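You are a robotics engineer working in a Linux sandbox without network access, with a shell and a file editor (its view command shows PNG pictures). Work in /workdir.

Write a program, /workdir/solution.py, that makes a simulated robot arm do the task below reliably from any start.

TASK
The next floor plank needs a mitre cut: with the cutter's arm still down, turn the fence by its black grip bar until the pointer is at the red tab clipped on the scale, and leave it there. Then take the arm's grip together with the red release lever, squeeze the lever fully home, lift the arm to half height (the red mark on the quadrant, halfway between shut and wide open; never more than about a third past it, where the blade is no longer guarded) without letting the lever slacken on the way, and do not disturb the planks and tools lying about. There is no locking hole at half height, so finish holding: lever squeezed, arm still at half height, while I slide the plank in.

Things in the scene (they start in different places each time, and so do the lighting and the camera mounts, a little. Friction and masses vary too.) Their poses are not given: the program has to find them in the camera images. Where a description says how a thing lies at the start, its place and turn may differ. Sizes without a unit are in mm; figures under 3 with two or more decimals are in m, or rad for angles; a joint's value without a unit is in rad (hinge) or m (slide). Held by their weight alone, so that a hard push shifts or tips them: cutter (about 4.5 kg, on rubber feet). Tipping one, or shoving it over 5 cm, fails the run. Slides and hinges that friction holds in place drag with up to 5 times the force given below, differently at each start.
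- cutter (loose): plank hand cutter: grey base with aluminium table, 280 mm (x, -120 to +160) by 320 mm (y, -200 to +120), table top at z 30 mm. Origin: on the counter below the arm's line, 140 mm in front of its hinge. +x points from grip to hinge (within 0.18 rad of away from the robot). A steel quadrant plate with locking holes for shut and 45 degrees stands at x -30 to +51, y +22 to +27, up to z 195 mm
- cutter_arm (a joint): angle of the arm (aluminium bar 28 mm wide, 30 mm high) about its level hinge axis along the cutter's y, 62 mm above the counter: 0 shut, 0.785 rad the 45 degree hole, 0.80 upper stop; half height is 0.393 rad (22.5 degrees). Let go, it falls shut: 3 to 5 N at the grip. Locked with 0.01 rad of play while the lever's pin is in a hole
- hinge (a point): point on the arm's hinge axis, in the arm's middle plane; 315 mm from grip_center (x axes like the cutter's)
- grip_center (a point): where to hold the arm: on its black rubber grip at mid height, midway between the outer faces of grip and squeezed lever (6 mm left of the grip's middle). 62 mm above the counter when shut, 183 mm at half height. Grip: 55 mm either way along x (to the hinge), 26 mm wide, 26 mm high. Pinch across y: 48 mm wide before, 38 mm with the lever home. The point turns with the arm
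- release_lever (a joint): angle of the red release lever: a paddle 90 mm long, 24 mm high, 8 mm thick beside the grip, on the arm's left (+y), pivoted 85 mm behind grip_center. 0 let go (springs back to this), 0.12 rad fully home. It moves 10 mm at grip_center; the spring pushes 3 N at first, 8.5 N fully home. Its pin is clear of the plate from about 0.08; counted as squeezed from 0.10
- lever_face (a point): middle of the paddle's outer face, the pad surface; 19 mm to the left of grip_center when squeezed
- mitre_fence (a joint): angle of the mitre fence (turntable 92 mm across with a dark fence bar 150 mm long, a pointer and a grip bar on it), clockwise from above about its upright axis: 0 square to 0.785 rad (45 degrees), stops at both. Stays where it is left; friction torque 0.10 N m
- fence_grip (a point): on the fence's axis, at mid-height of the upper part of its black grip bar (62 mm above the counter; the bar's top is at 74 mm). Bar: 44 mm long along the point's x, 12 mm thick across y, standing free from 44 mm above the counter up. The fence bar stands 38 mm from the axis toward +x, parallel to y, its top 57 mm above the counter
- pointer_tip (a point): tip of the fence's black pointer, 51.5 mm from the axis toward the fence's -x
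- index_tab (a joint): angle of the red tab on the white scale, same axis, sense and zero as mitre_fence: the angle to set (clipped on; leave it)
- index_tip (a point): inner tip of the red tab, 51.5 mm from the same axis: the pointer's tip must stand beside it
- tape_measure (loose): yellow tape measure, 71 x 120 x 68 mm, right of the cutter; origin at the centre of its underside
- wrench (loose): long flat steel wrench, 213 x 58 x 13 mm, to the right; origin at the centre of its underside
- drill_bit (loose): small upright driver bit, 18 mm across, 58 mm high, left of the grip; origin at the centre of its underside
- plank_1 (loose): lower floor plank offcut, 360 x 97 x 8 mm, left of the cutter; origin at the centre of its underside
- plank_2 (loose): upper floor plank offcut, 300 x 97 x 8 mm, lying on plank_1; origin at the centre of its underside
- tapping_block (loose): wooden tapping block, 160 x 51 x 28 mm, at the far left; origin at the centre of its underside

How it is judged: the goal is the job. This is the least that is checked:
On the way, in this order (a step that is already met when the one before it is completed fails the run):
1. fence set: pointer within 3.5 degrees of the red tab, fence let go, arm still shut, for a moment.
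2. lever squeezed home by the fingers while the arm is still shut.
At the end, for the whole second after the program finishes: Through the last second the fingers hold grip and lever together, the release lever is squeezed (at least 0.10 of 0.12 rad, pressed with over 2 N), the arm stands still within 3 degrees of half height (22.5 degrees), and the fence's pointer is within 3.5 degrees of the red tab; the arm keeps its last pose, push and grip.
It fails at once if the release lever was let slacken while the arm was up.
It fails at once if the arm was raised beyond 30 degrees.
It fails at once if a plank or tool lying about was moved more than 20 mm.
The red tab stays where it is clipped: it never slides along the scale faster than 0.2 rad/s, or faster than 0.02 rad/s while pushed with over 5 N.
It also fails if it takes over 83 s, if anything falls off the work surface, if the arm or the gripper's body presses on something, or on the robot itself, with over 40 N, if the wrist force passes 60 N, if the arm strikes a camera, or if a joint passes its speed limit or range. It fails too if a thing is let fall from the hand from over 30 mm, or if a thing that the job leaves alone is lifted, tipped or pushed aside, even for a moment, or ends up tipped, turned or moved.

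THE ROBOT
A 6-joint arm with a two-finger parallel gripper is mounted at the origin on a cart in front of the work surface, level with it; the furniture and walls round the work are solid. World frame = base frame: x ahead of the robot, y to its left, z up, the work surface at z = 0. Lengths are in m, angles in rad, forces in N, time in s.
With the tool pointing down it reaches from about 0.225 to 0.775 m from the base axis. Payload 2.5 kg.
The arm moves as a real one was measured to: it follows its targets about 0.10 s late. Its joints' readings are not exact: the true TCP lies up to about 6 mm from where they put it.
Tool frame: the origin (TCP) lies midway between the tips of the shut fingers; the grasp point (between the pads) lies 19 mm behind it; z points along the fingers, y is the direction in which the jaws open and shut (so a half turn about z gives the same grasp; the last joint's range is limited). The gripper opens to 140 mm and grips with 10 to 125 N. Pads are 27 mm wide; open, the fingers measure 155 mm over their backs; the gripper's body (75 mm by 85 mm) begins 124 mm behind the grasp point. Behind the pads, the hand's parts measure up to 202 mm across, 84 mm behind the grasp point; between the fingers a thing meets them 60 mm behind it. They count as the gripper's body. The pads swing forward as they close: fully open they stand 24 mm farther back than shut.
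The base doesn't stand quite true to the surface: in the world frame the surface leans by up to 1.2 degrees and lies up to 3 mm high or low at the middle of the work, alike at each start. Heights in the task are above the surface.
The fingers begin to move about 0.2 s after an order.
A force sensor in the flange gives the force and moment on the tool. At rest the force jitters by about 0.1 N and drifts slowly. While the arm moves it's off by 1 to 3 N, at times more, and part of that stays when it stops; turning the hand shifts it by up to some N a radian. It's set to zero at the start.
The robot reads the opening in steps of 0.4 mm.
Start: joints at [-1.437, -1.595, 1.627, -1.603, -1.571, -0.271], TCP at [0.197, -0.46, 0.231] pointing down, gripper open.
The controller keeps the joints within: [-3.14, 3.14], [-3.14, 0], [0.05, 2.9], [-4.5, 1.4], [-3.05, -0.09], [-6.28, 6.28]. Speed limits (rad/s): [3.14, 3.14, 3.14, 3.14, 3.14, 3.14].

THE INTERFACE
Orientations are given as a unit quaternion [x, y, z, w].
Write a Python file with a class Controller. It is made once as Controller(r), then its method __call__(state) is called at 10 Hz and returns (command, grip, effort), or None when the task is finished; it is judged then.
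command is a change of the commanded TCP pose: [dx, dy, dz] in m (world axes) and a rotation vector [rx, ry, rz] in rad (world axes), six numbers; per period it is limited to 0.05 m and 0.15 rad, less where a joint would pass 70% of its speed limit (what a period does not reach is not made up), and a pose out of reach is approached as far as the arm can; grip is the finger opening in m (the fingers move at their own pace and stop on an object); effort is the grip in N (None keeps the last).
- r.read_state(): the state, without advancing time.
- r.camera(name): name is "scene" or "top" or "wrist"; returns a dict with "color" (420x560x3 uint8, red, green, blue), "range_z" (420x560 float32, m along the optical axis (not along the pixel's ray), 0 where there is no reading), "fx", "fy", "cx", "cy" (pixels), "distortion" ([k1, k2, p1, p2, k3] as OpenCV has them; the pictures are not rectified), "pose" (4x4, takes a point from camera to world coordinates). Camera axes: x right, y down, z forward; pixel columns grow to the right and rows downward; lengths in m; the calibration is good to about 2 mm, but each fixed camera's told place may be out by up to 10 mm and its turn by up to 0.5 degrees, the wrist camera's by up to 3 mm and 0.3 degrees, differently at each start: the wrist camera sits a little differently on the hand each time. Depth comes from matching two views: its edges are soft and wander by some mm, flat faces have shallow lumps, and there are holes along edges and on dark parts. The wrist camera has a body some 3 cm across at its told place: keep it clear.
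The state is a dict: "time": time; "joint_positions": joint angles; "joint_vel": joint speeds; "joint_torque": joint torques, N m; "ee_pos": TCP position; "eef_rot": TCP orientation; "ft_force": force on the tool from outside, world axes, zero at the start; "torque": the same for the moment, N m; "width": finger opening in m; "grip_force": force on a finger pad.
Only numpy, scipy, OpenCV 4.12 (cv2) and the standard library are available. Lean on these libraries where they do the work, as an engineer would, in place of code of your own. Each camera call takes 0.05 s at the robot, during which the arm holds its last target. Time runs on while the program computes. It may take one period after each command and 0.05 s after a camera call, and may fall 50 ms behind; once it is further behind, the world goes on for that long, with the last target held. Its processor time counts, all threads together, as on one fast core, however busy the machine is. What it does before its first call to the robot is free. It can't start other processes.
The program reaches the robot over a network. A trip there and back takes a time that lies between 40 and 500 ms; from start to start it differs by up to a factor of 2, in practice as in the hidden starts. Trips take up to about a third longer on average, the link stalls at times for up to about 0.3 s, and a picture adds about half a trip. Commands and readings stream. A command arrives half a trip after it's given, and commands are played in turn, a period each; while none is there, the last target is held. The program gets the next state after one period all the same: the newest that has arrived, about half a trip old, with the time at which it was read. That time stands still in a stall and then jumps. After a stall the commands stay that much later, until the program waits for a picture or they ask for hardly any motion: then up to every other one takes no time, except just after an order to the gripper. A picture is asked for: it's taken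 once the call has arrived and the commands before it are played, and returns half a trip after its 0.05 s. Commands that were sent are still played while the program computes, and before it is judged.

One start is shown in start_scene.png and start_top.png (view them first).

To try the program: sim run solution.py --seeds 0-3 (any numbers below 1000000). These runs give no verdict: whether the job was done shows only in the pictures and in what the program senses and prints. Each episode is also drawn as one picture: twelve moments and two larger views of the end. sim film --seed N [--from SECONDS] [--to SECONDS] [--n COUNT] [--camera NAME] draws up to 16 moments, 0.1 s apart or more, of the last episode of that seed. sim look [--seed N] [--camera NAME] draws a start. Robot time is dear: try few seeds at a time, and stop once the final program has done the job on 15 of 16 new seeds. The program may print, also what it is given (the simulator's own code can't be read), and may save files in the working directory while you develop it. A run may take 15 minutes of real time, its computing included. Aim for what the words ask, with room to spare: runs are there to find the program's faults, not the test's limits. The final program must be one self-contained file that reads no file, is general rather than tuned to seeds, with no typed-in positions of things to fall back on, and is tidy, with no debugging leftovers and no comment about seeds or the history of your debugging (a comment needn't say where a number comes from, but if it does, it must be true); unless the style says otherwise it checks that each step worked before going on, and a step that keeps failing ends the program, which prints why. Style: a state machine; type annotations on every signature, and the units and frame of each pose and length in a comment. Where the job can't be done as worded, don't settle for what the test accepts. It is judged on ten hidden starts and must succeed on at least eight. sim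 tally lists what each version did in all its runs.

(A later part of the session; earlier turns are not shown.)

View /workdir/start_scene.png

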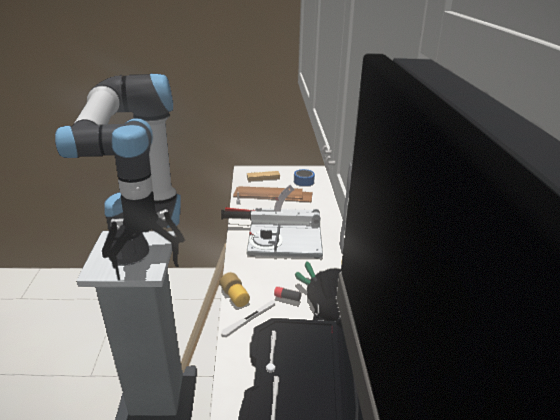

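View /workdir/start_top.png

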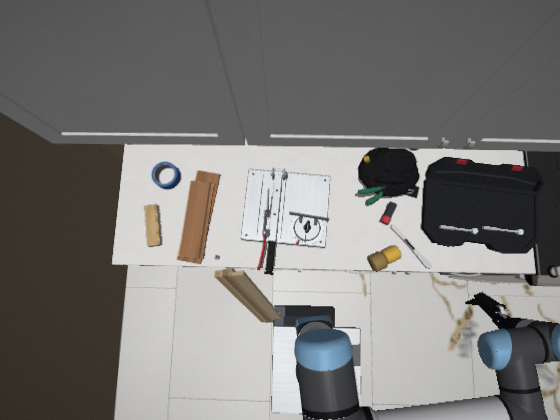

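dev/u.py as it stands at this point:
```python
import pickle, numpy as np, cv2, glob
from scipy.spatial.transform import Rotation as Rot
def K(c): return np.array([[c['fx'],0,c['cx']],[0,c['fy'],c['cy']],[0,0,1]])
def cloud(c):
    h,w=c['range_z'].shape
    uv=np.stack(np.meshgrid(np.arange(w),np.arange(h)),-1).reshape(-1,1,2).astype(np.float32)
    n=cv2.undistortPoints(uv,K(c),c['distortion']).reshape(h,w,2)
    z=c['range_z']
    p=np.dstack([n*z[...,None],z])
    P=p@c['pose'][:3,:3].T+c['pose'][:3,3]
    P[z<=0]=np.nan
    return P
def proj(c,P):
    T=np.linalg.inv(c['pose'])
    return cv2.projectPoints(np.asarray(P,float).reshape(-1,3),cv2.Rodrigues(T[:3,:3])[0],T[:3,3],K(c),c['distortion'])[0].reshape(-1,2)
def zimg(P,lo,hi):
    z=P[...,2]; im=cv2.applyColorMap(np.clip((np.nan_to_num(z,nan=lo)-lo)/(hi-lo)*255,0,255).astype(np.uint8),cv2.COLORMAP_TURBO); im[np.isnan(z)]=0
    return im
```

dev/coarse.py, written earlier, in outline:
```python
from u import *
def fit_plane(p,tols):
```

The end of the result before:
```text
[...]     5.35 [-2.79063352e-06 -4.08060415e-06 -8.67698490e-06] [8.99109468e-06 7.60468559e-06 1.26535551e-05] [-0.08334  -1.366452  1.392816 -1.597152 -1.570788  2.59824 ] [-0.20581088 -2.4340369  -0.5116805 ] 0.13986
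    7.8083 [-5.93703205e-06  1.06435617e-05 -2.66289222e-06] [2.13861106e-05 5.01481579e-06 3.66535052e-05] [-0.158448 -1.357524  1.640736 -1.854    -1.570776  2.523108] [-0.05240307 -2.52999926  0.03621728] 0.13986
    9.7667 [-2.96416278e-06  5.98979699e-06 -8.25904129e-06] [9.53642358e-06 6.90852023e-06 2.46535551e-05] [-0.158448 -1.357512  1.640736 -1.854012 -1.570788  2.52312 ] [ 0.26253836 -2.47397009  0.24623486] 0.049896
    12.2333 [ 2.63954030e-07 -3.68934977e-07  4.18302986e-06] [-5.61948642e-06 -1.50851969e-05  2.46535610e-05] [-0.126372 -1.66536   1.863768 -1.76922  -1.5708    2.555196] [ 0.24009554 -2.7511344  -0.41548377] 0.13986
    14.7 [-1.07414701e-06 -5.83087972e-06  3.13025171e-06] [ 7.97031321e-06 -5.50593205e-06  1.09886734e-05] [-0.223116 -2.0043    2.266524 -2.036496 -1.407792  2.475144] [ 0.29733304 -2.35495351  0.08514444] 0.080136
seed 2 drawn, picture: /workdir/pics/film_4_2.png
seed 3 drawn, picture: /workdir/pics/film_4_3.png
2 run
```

```bash
cd /workdir/dev; cat > v2.py <<'E'
from u import *
for k,f in enumerate(sorted(glob.glob('../data/w*.pkl'))):
    d=pickle.load(open(f,'rb'))
    ims=[np.hstack([c['color'][...,::-1],zimg(cloud(c),-.01,.1)]) for c in d['v']]
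    ims.append(np.hstack([d['top']['color'][...,::-1]]*2))
    cv2.imwrite('../pics/w%d.png'%k,np.hstack([np.vstack(ims[:3]),np.vstack(ims[3:])]))
E
python3 v2.py
```

View /workdir/pics/w0.png

View /workdir/pics/w1.png

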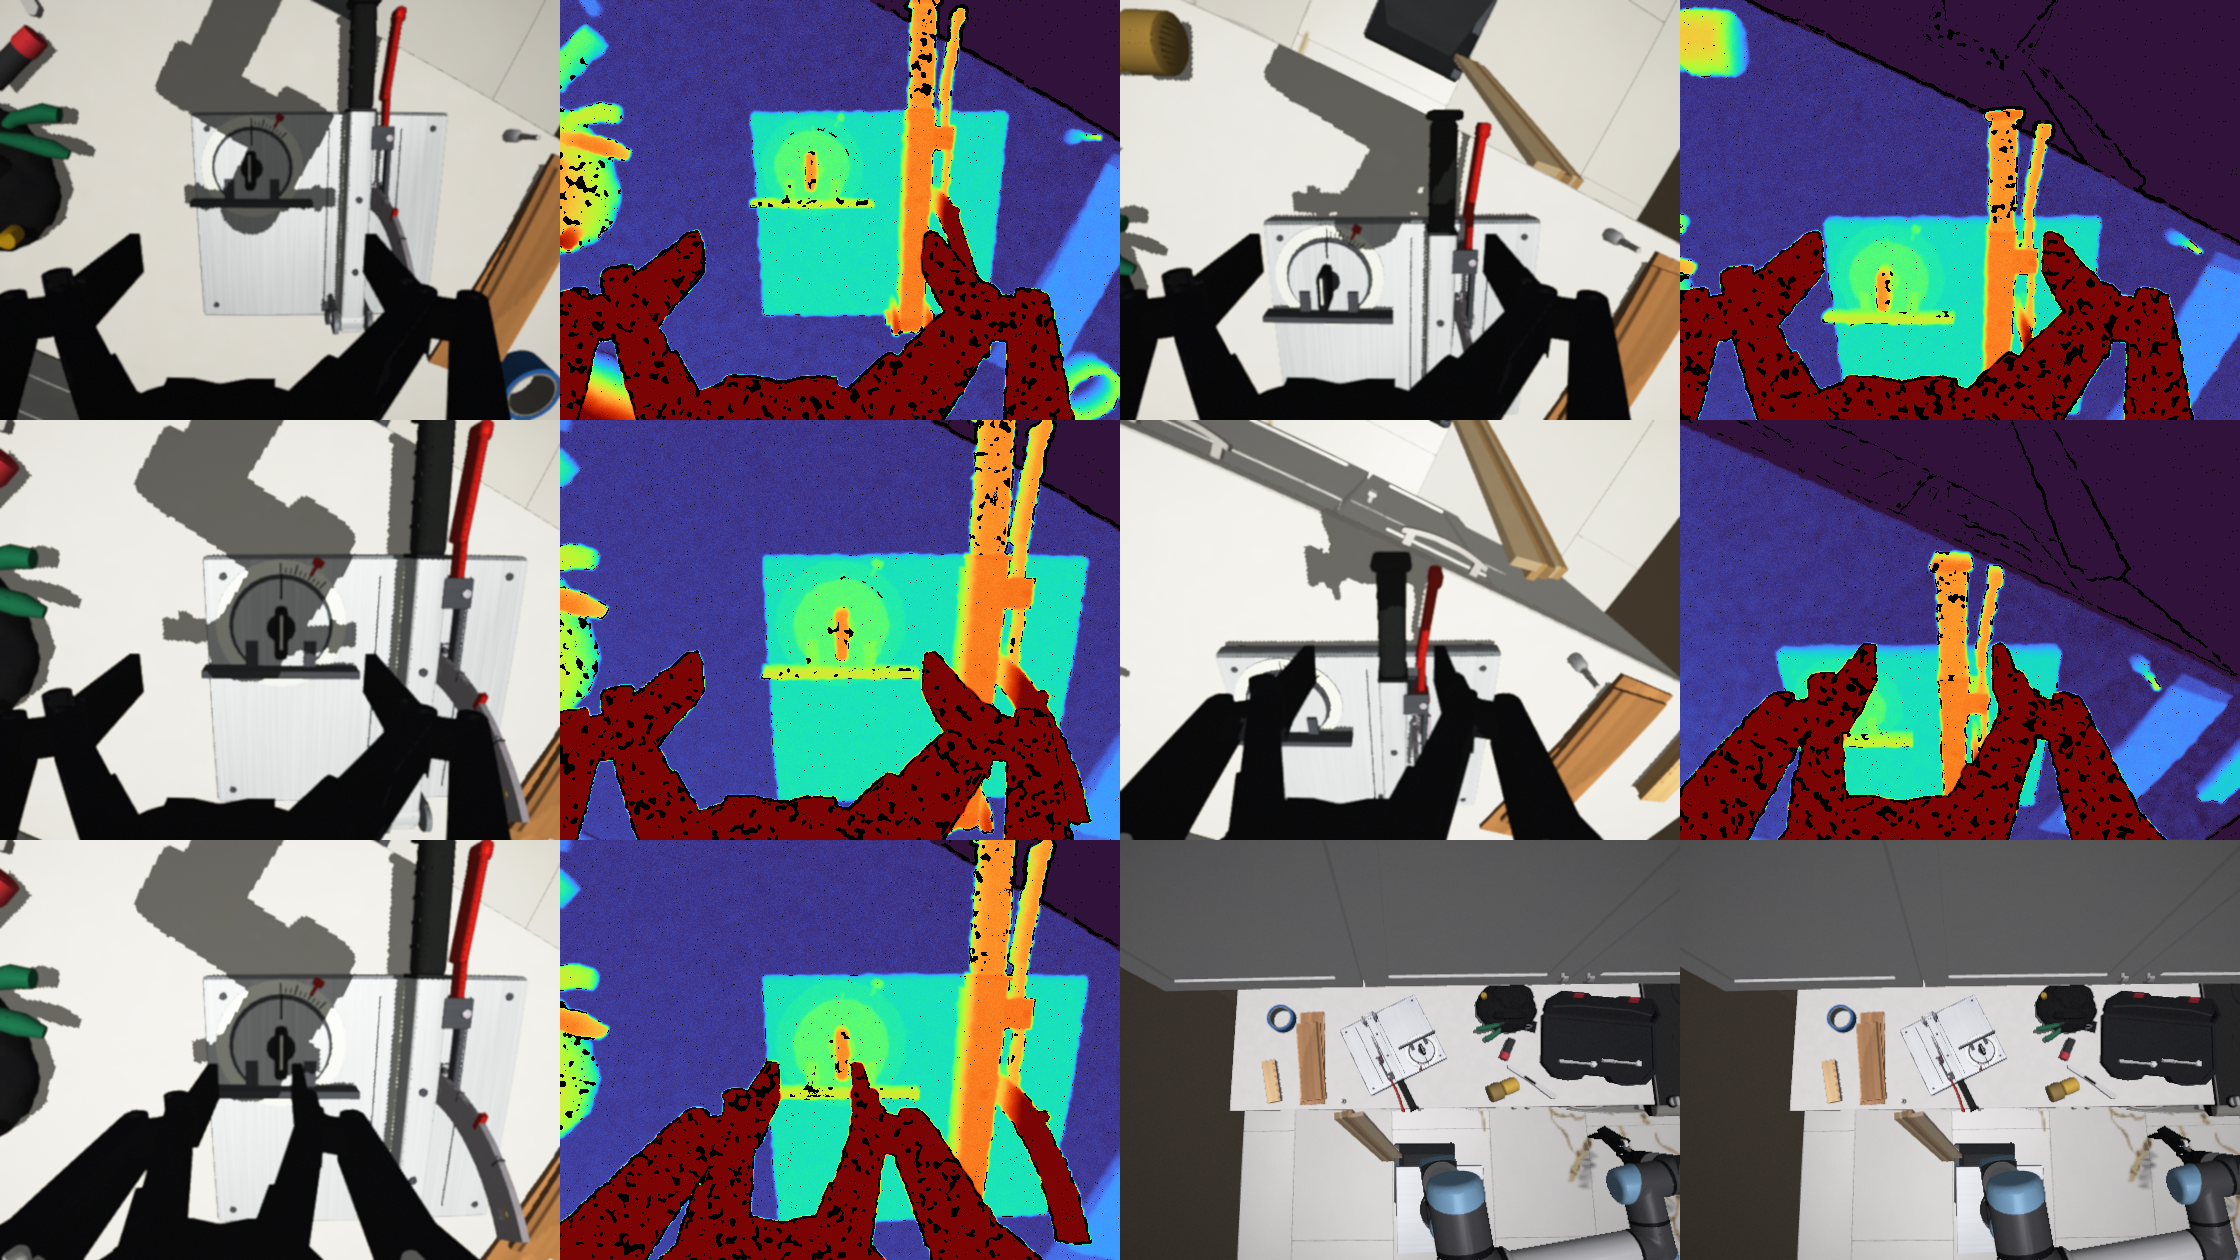

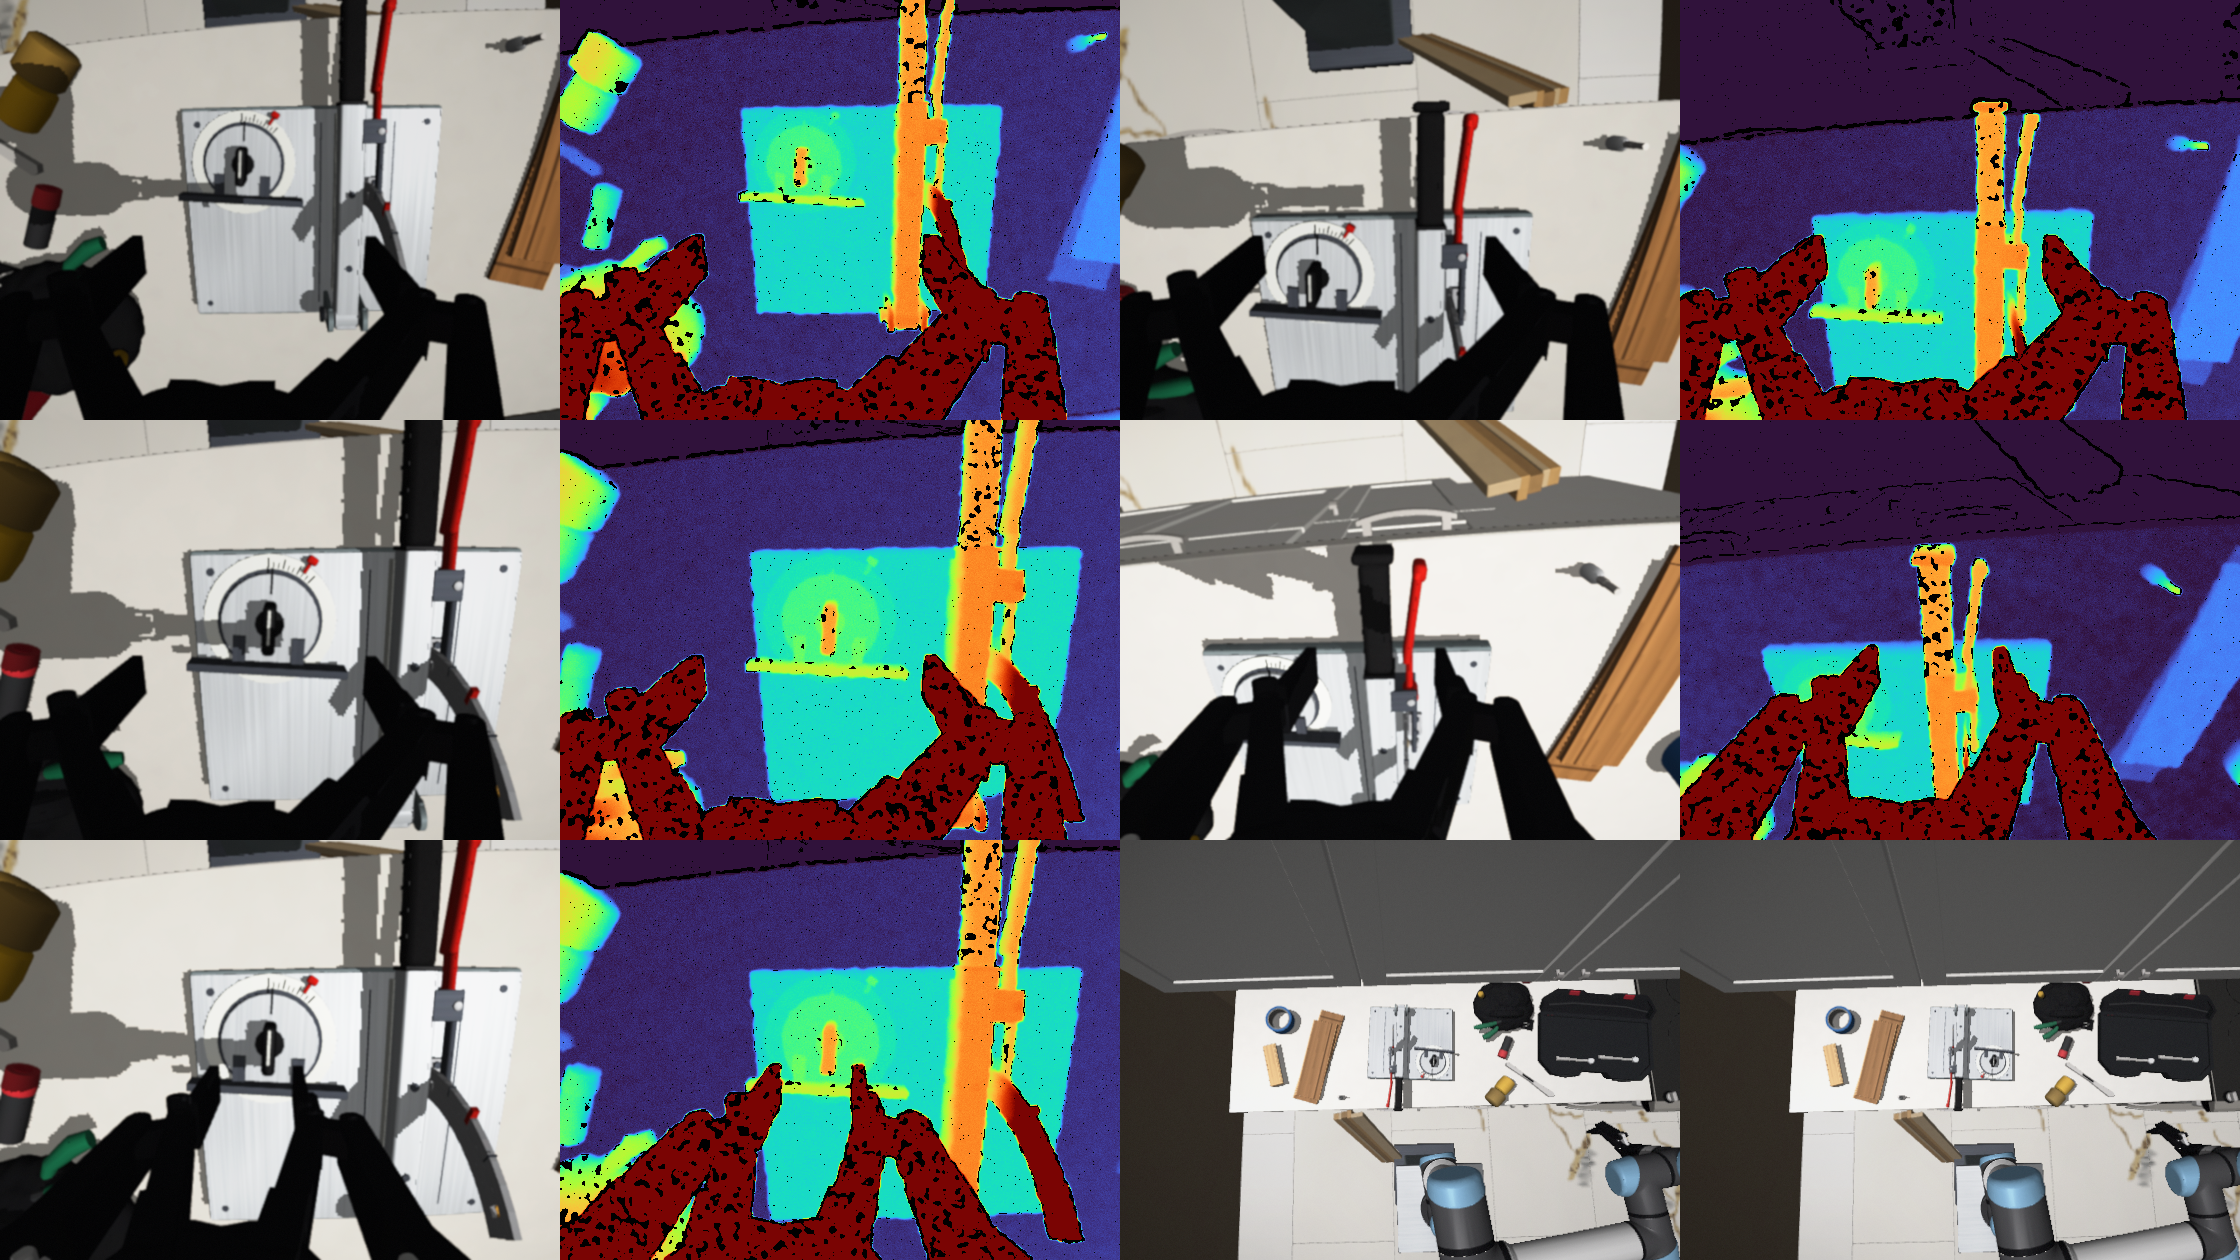

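```bash
cd /workdir/dev; cat > v3.py <<'E'
from u import *
from coarse import fit_plane
rows=[]
for k,f in enumerate(sorted(glob.glob('../data/w*.pkl'))):
    d=pickle.load(open(f,'rb'));c=d['v'][1]
    Rz=Rot.from_euler('z',d['yaw']).as_matrix()
    L=(cloud(c)-d['o'])@Rz
    p=L.reshape(-1,3);m=(p[:,0]>-.11)&(p[:,0]<.15)&(p[:,1]>-.19)&(p[:,1]<.11)&(abs(p[:,2]-.03)<.012)
    pl=fit_plane(p[m],(.005,.003,.0015));print(pl)
    h=L[...,2]-L[...,:2]@pl[:2]-pl[2]+.03
    g=m.reshape(h.shape);bar=(h>.066)&(h<.08)&(abs(L[...,1]+.125)<.05)&(abs(L[...,0]+.055)<.05)
    ctr=L[bar].mean(0);print(ctr,np.median(h[bar]))
    a=np.arange(-350,350)*.00025;X,Y=np.meshgrid(-a+ctr[0],-a+ctr[1],indexing='ij')
    Z=X*pl[0]+Y*pl[1]+pl[2]+.008
    uv=proj(c,np.dstack([X,Y,Z]).reshape(-1,3)@Rz.T+d['o']).reshape(700,700,2).astype(np.float32)
    L2=L.copy();L2[...,2]=h
    rows.append(np.hstack([cv2.remap(im,uv,None,cv2.INTER_CUBIC) for im in(c['color'][...,::-1].copy(),zimg(L2,.025,.05),zimg(L2,.045,.08))]))
    r=np.hypot(L[...,0]-ctr[0],L[...,1]-ctr[1]);s=L[...,0]<ctr[0]
    print([(int(x*1000),round(np.nanmedian(h[s&(abs(r-x)<.001)])*1000,1)) for x in np.arange(.024,.075,.003)])
    col=c['color'].astype(int);red=(col[...,0]>1.6*col[...,1]+8)&(r<.08);print(red.sum(),np.percentile(h[red],[10,50,90]),np.percentile(r[red],[0,10,50,90,100]),np.median(col[red],0))
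cv2.imwrite('../pics/a.png',np.vstack(rows))
rows=[]
for k,f in enumerate(sorted(glob.glob('../data/w*.pkl'))):
    d=pickle.load(open(f,'rb'));Rz=Rot.from_euler('z',d['yaw']).as_matrix()
    for c in d['v']:
        p=((cloud(c)-d['o'])@Rz).reshape(-1,3)
        m=(p[:,0]>-.11)&(p[:,0]<.15)&(p[:,1]>-.19)&(p[:,1]<.11)&(abs(p[:,2]-.03)<.012)
        pl=fit_plane(p[m],(.005,.003,.0015));h=p[:,2]-p[:,:2]@pl[:2]-pl[2]+.03
        bar=(h>.066)&(h<.08)&(abs(p[:,1]+.125)<.05)&(abs(p[:,0]+.055)<.05)
        print(k,pl.round(4),p[bar].mean(0).round(4),np.median(h[bar]).round(4))
        im=np.zeros((700,400,3),np.uint8);m=(p[:,0]>-.27)&(p[:,0]<.07)&(abs(p[:,1])<.099)&(h>.05)&(h<.09)
        im[(700-(p[m,0]+.275)*2000).astype(int),(200-p[m,1]*2000).astype(int)]=cv2.applyColorMap(((h[m]-.05)/.04*255).astype(np.uint8)[:,None],cv2.COLORMAP_TURBO)[:,0]
        rows.append(im)
cv2.imwrite('../pics/b.png',np.vstack([np.hstack(rows[:5]),np.hstack(rows[5:])]))
E
python3 v3.py
```

View /workdir/pics/a.png

View /workdir/pics/b.png

```text
[-0.00066348 -0.00450379  0.02138878]
[-0.05769263 -0.11625862  0.06427521] 0.07283092354212718
[(24, np.float64(275.7)), (27, np.float64(270.5)), (30, np.float64(267.1)), (33, np.float64(264.5)), (36, np.float64(260.1)), (38, np.float64(253.6)), (41, np.float64(252.2)), (45, np.float64(282.0)), (47, np.float64(277.7)), (50, np.float64(216.5)), (53, np.float64(234.8)), (56, np.float64(235.8)), (59, np.float64(232.0)), (63, np.float64(232.6)), (65, np.float64(233.6)), (68, np.float64(41.7)), (71, np.float64(29.9))]
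109 [0.03516011 0.03942217 0.04153319] [0.05450741 0.0585438  0.06642631 0.07019506 0.07171463] [78. 19. 17.]
[-0.00277387  0.00025553  0.02590377]
[-0.06256799 -0.12714034  0.06821634] 0.07266450966734861
[(24, np.float64(275.4)), (27, np.float64(275.1)), (30, np.float64(274.1)), (33, np.float64(266.9)), (36, np.float64(262.3)), (38, np.float64(257.7)), (41, np.float64(250.3)), (45, np.float64(38.8)), (47, np.float64(34.2)), (50, np.float64(33.3)), (53, np.float64(233.4)), (56, np.float64(233.9)), (59, np.float64(236.3)), (63, np.float64(205.7)), (65, np.float64(213.8)), (68, np.float64(220.5)), (71, np.float64(30.1))]
111 [0.03511165 0.03870092 0.04126665] [0.05522435 0.05826878 0.06667057 0.07029042 0.07169089] [183.  33.  28.]
0 [-0.0002 -0.0042  0.0208] [-0.056  -0.1161  0.0632] 0.0725
0 [-0.0007 -0.0045  0.0214] [-0.0577 -0.1163  0.0643] 0.0728
0 [ 0.001  -0.0035  0.0215] [-0.0561 -0.1162  0.0644] 0.073
0 [-0.0032 -0.0056  0.0207] [-0.0561 -0.1151  0.0632] 0.0723
0 [ 0.0011 -0.0093  0.0206] [-0.0449 -0.1104  0.0629] 0.0706
1 [-0.002   0.0002  0.0253] [-0.0621 -0.1267  0.0671] 0.0724
1 [-0.0028  0.0003  0.0259] [-0.0626 -0.1271  0.0682] 0.0727
1 [-0.001   0.0015  0.026 ] [-0.0612 -0.1276  0.0681] 0.0728
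1 [-0.0067 -0.0022  0.0243] [-0.0614 -0.126   0.0666] 0.0722
1 [-0.0046 -0.0101  0.0239] [-0.08   -0.1155  0.0676] 0.0716
```

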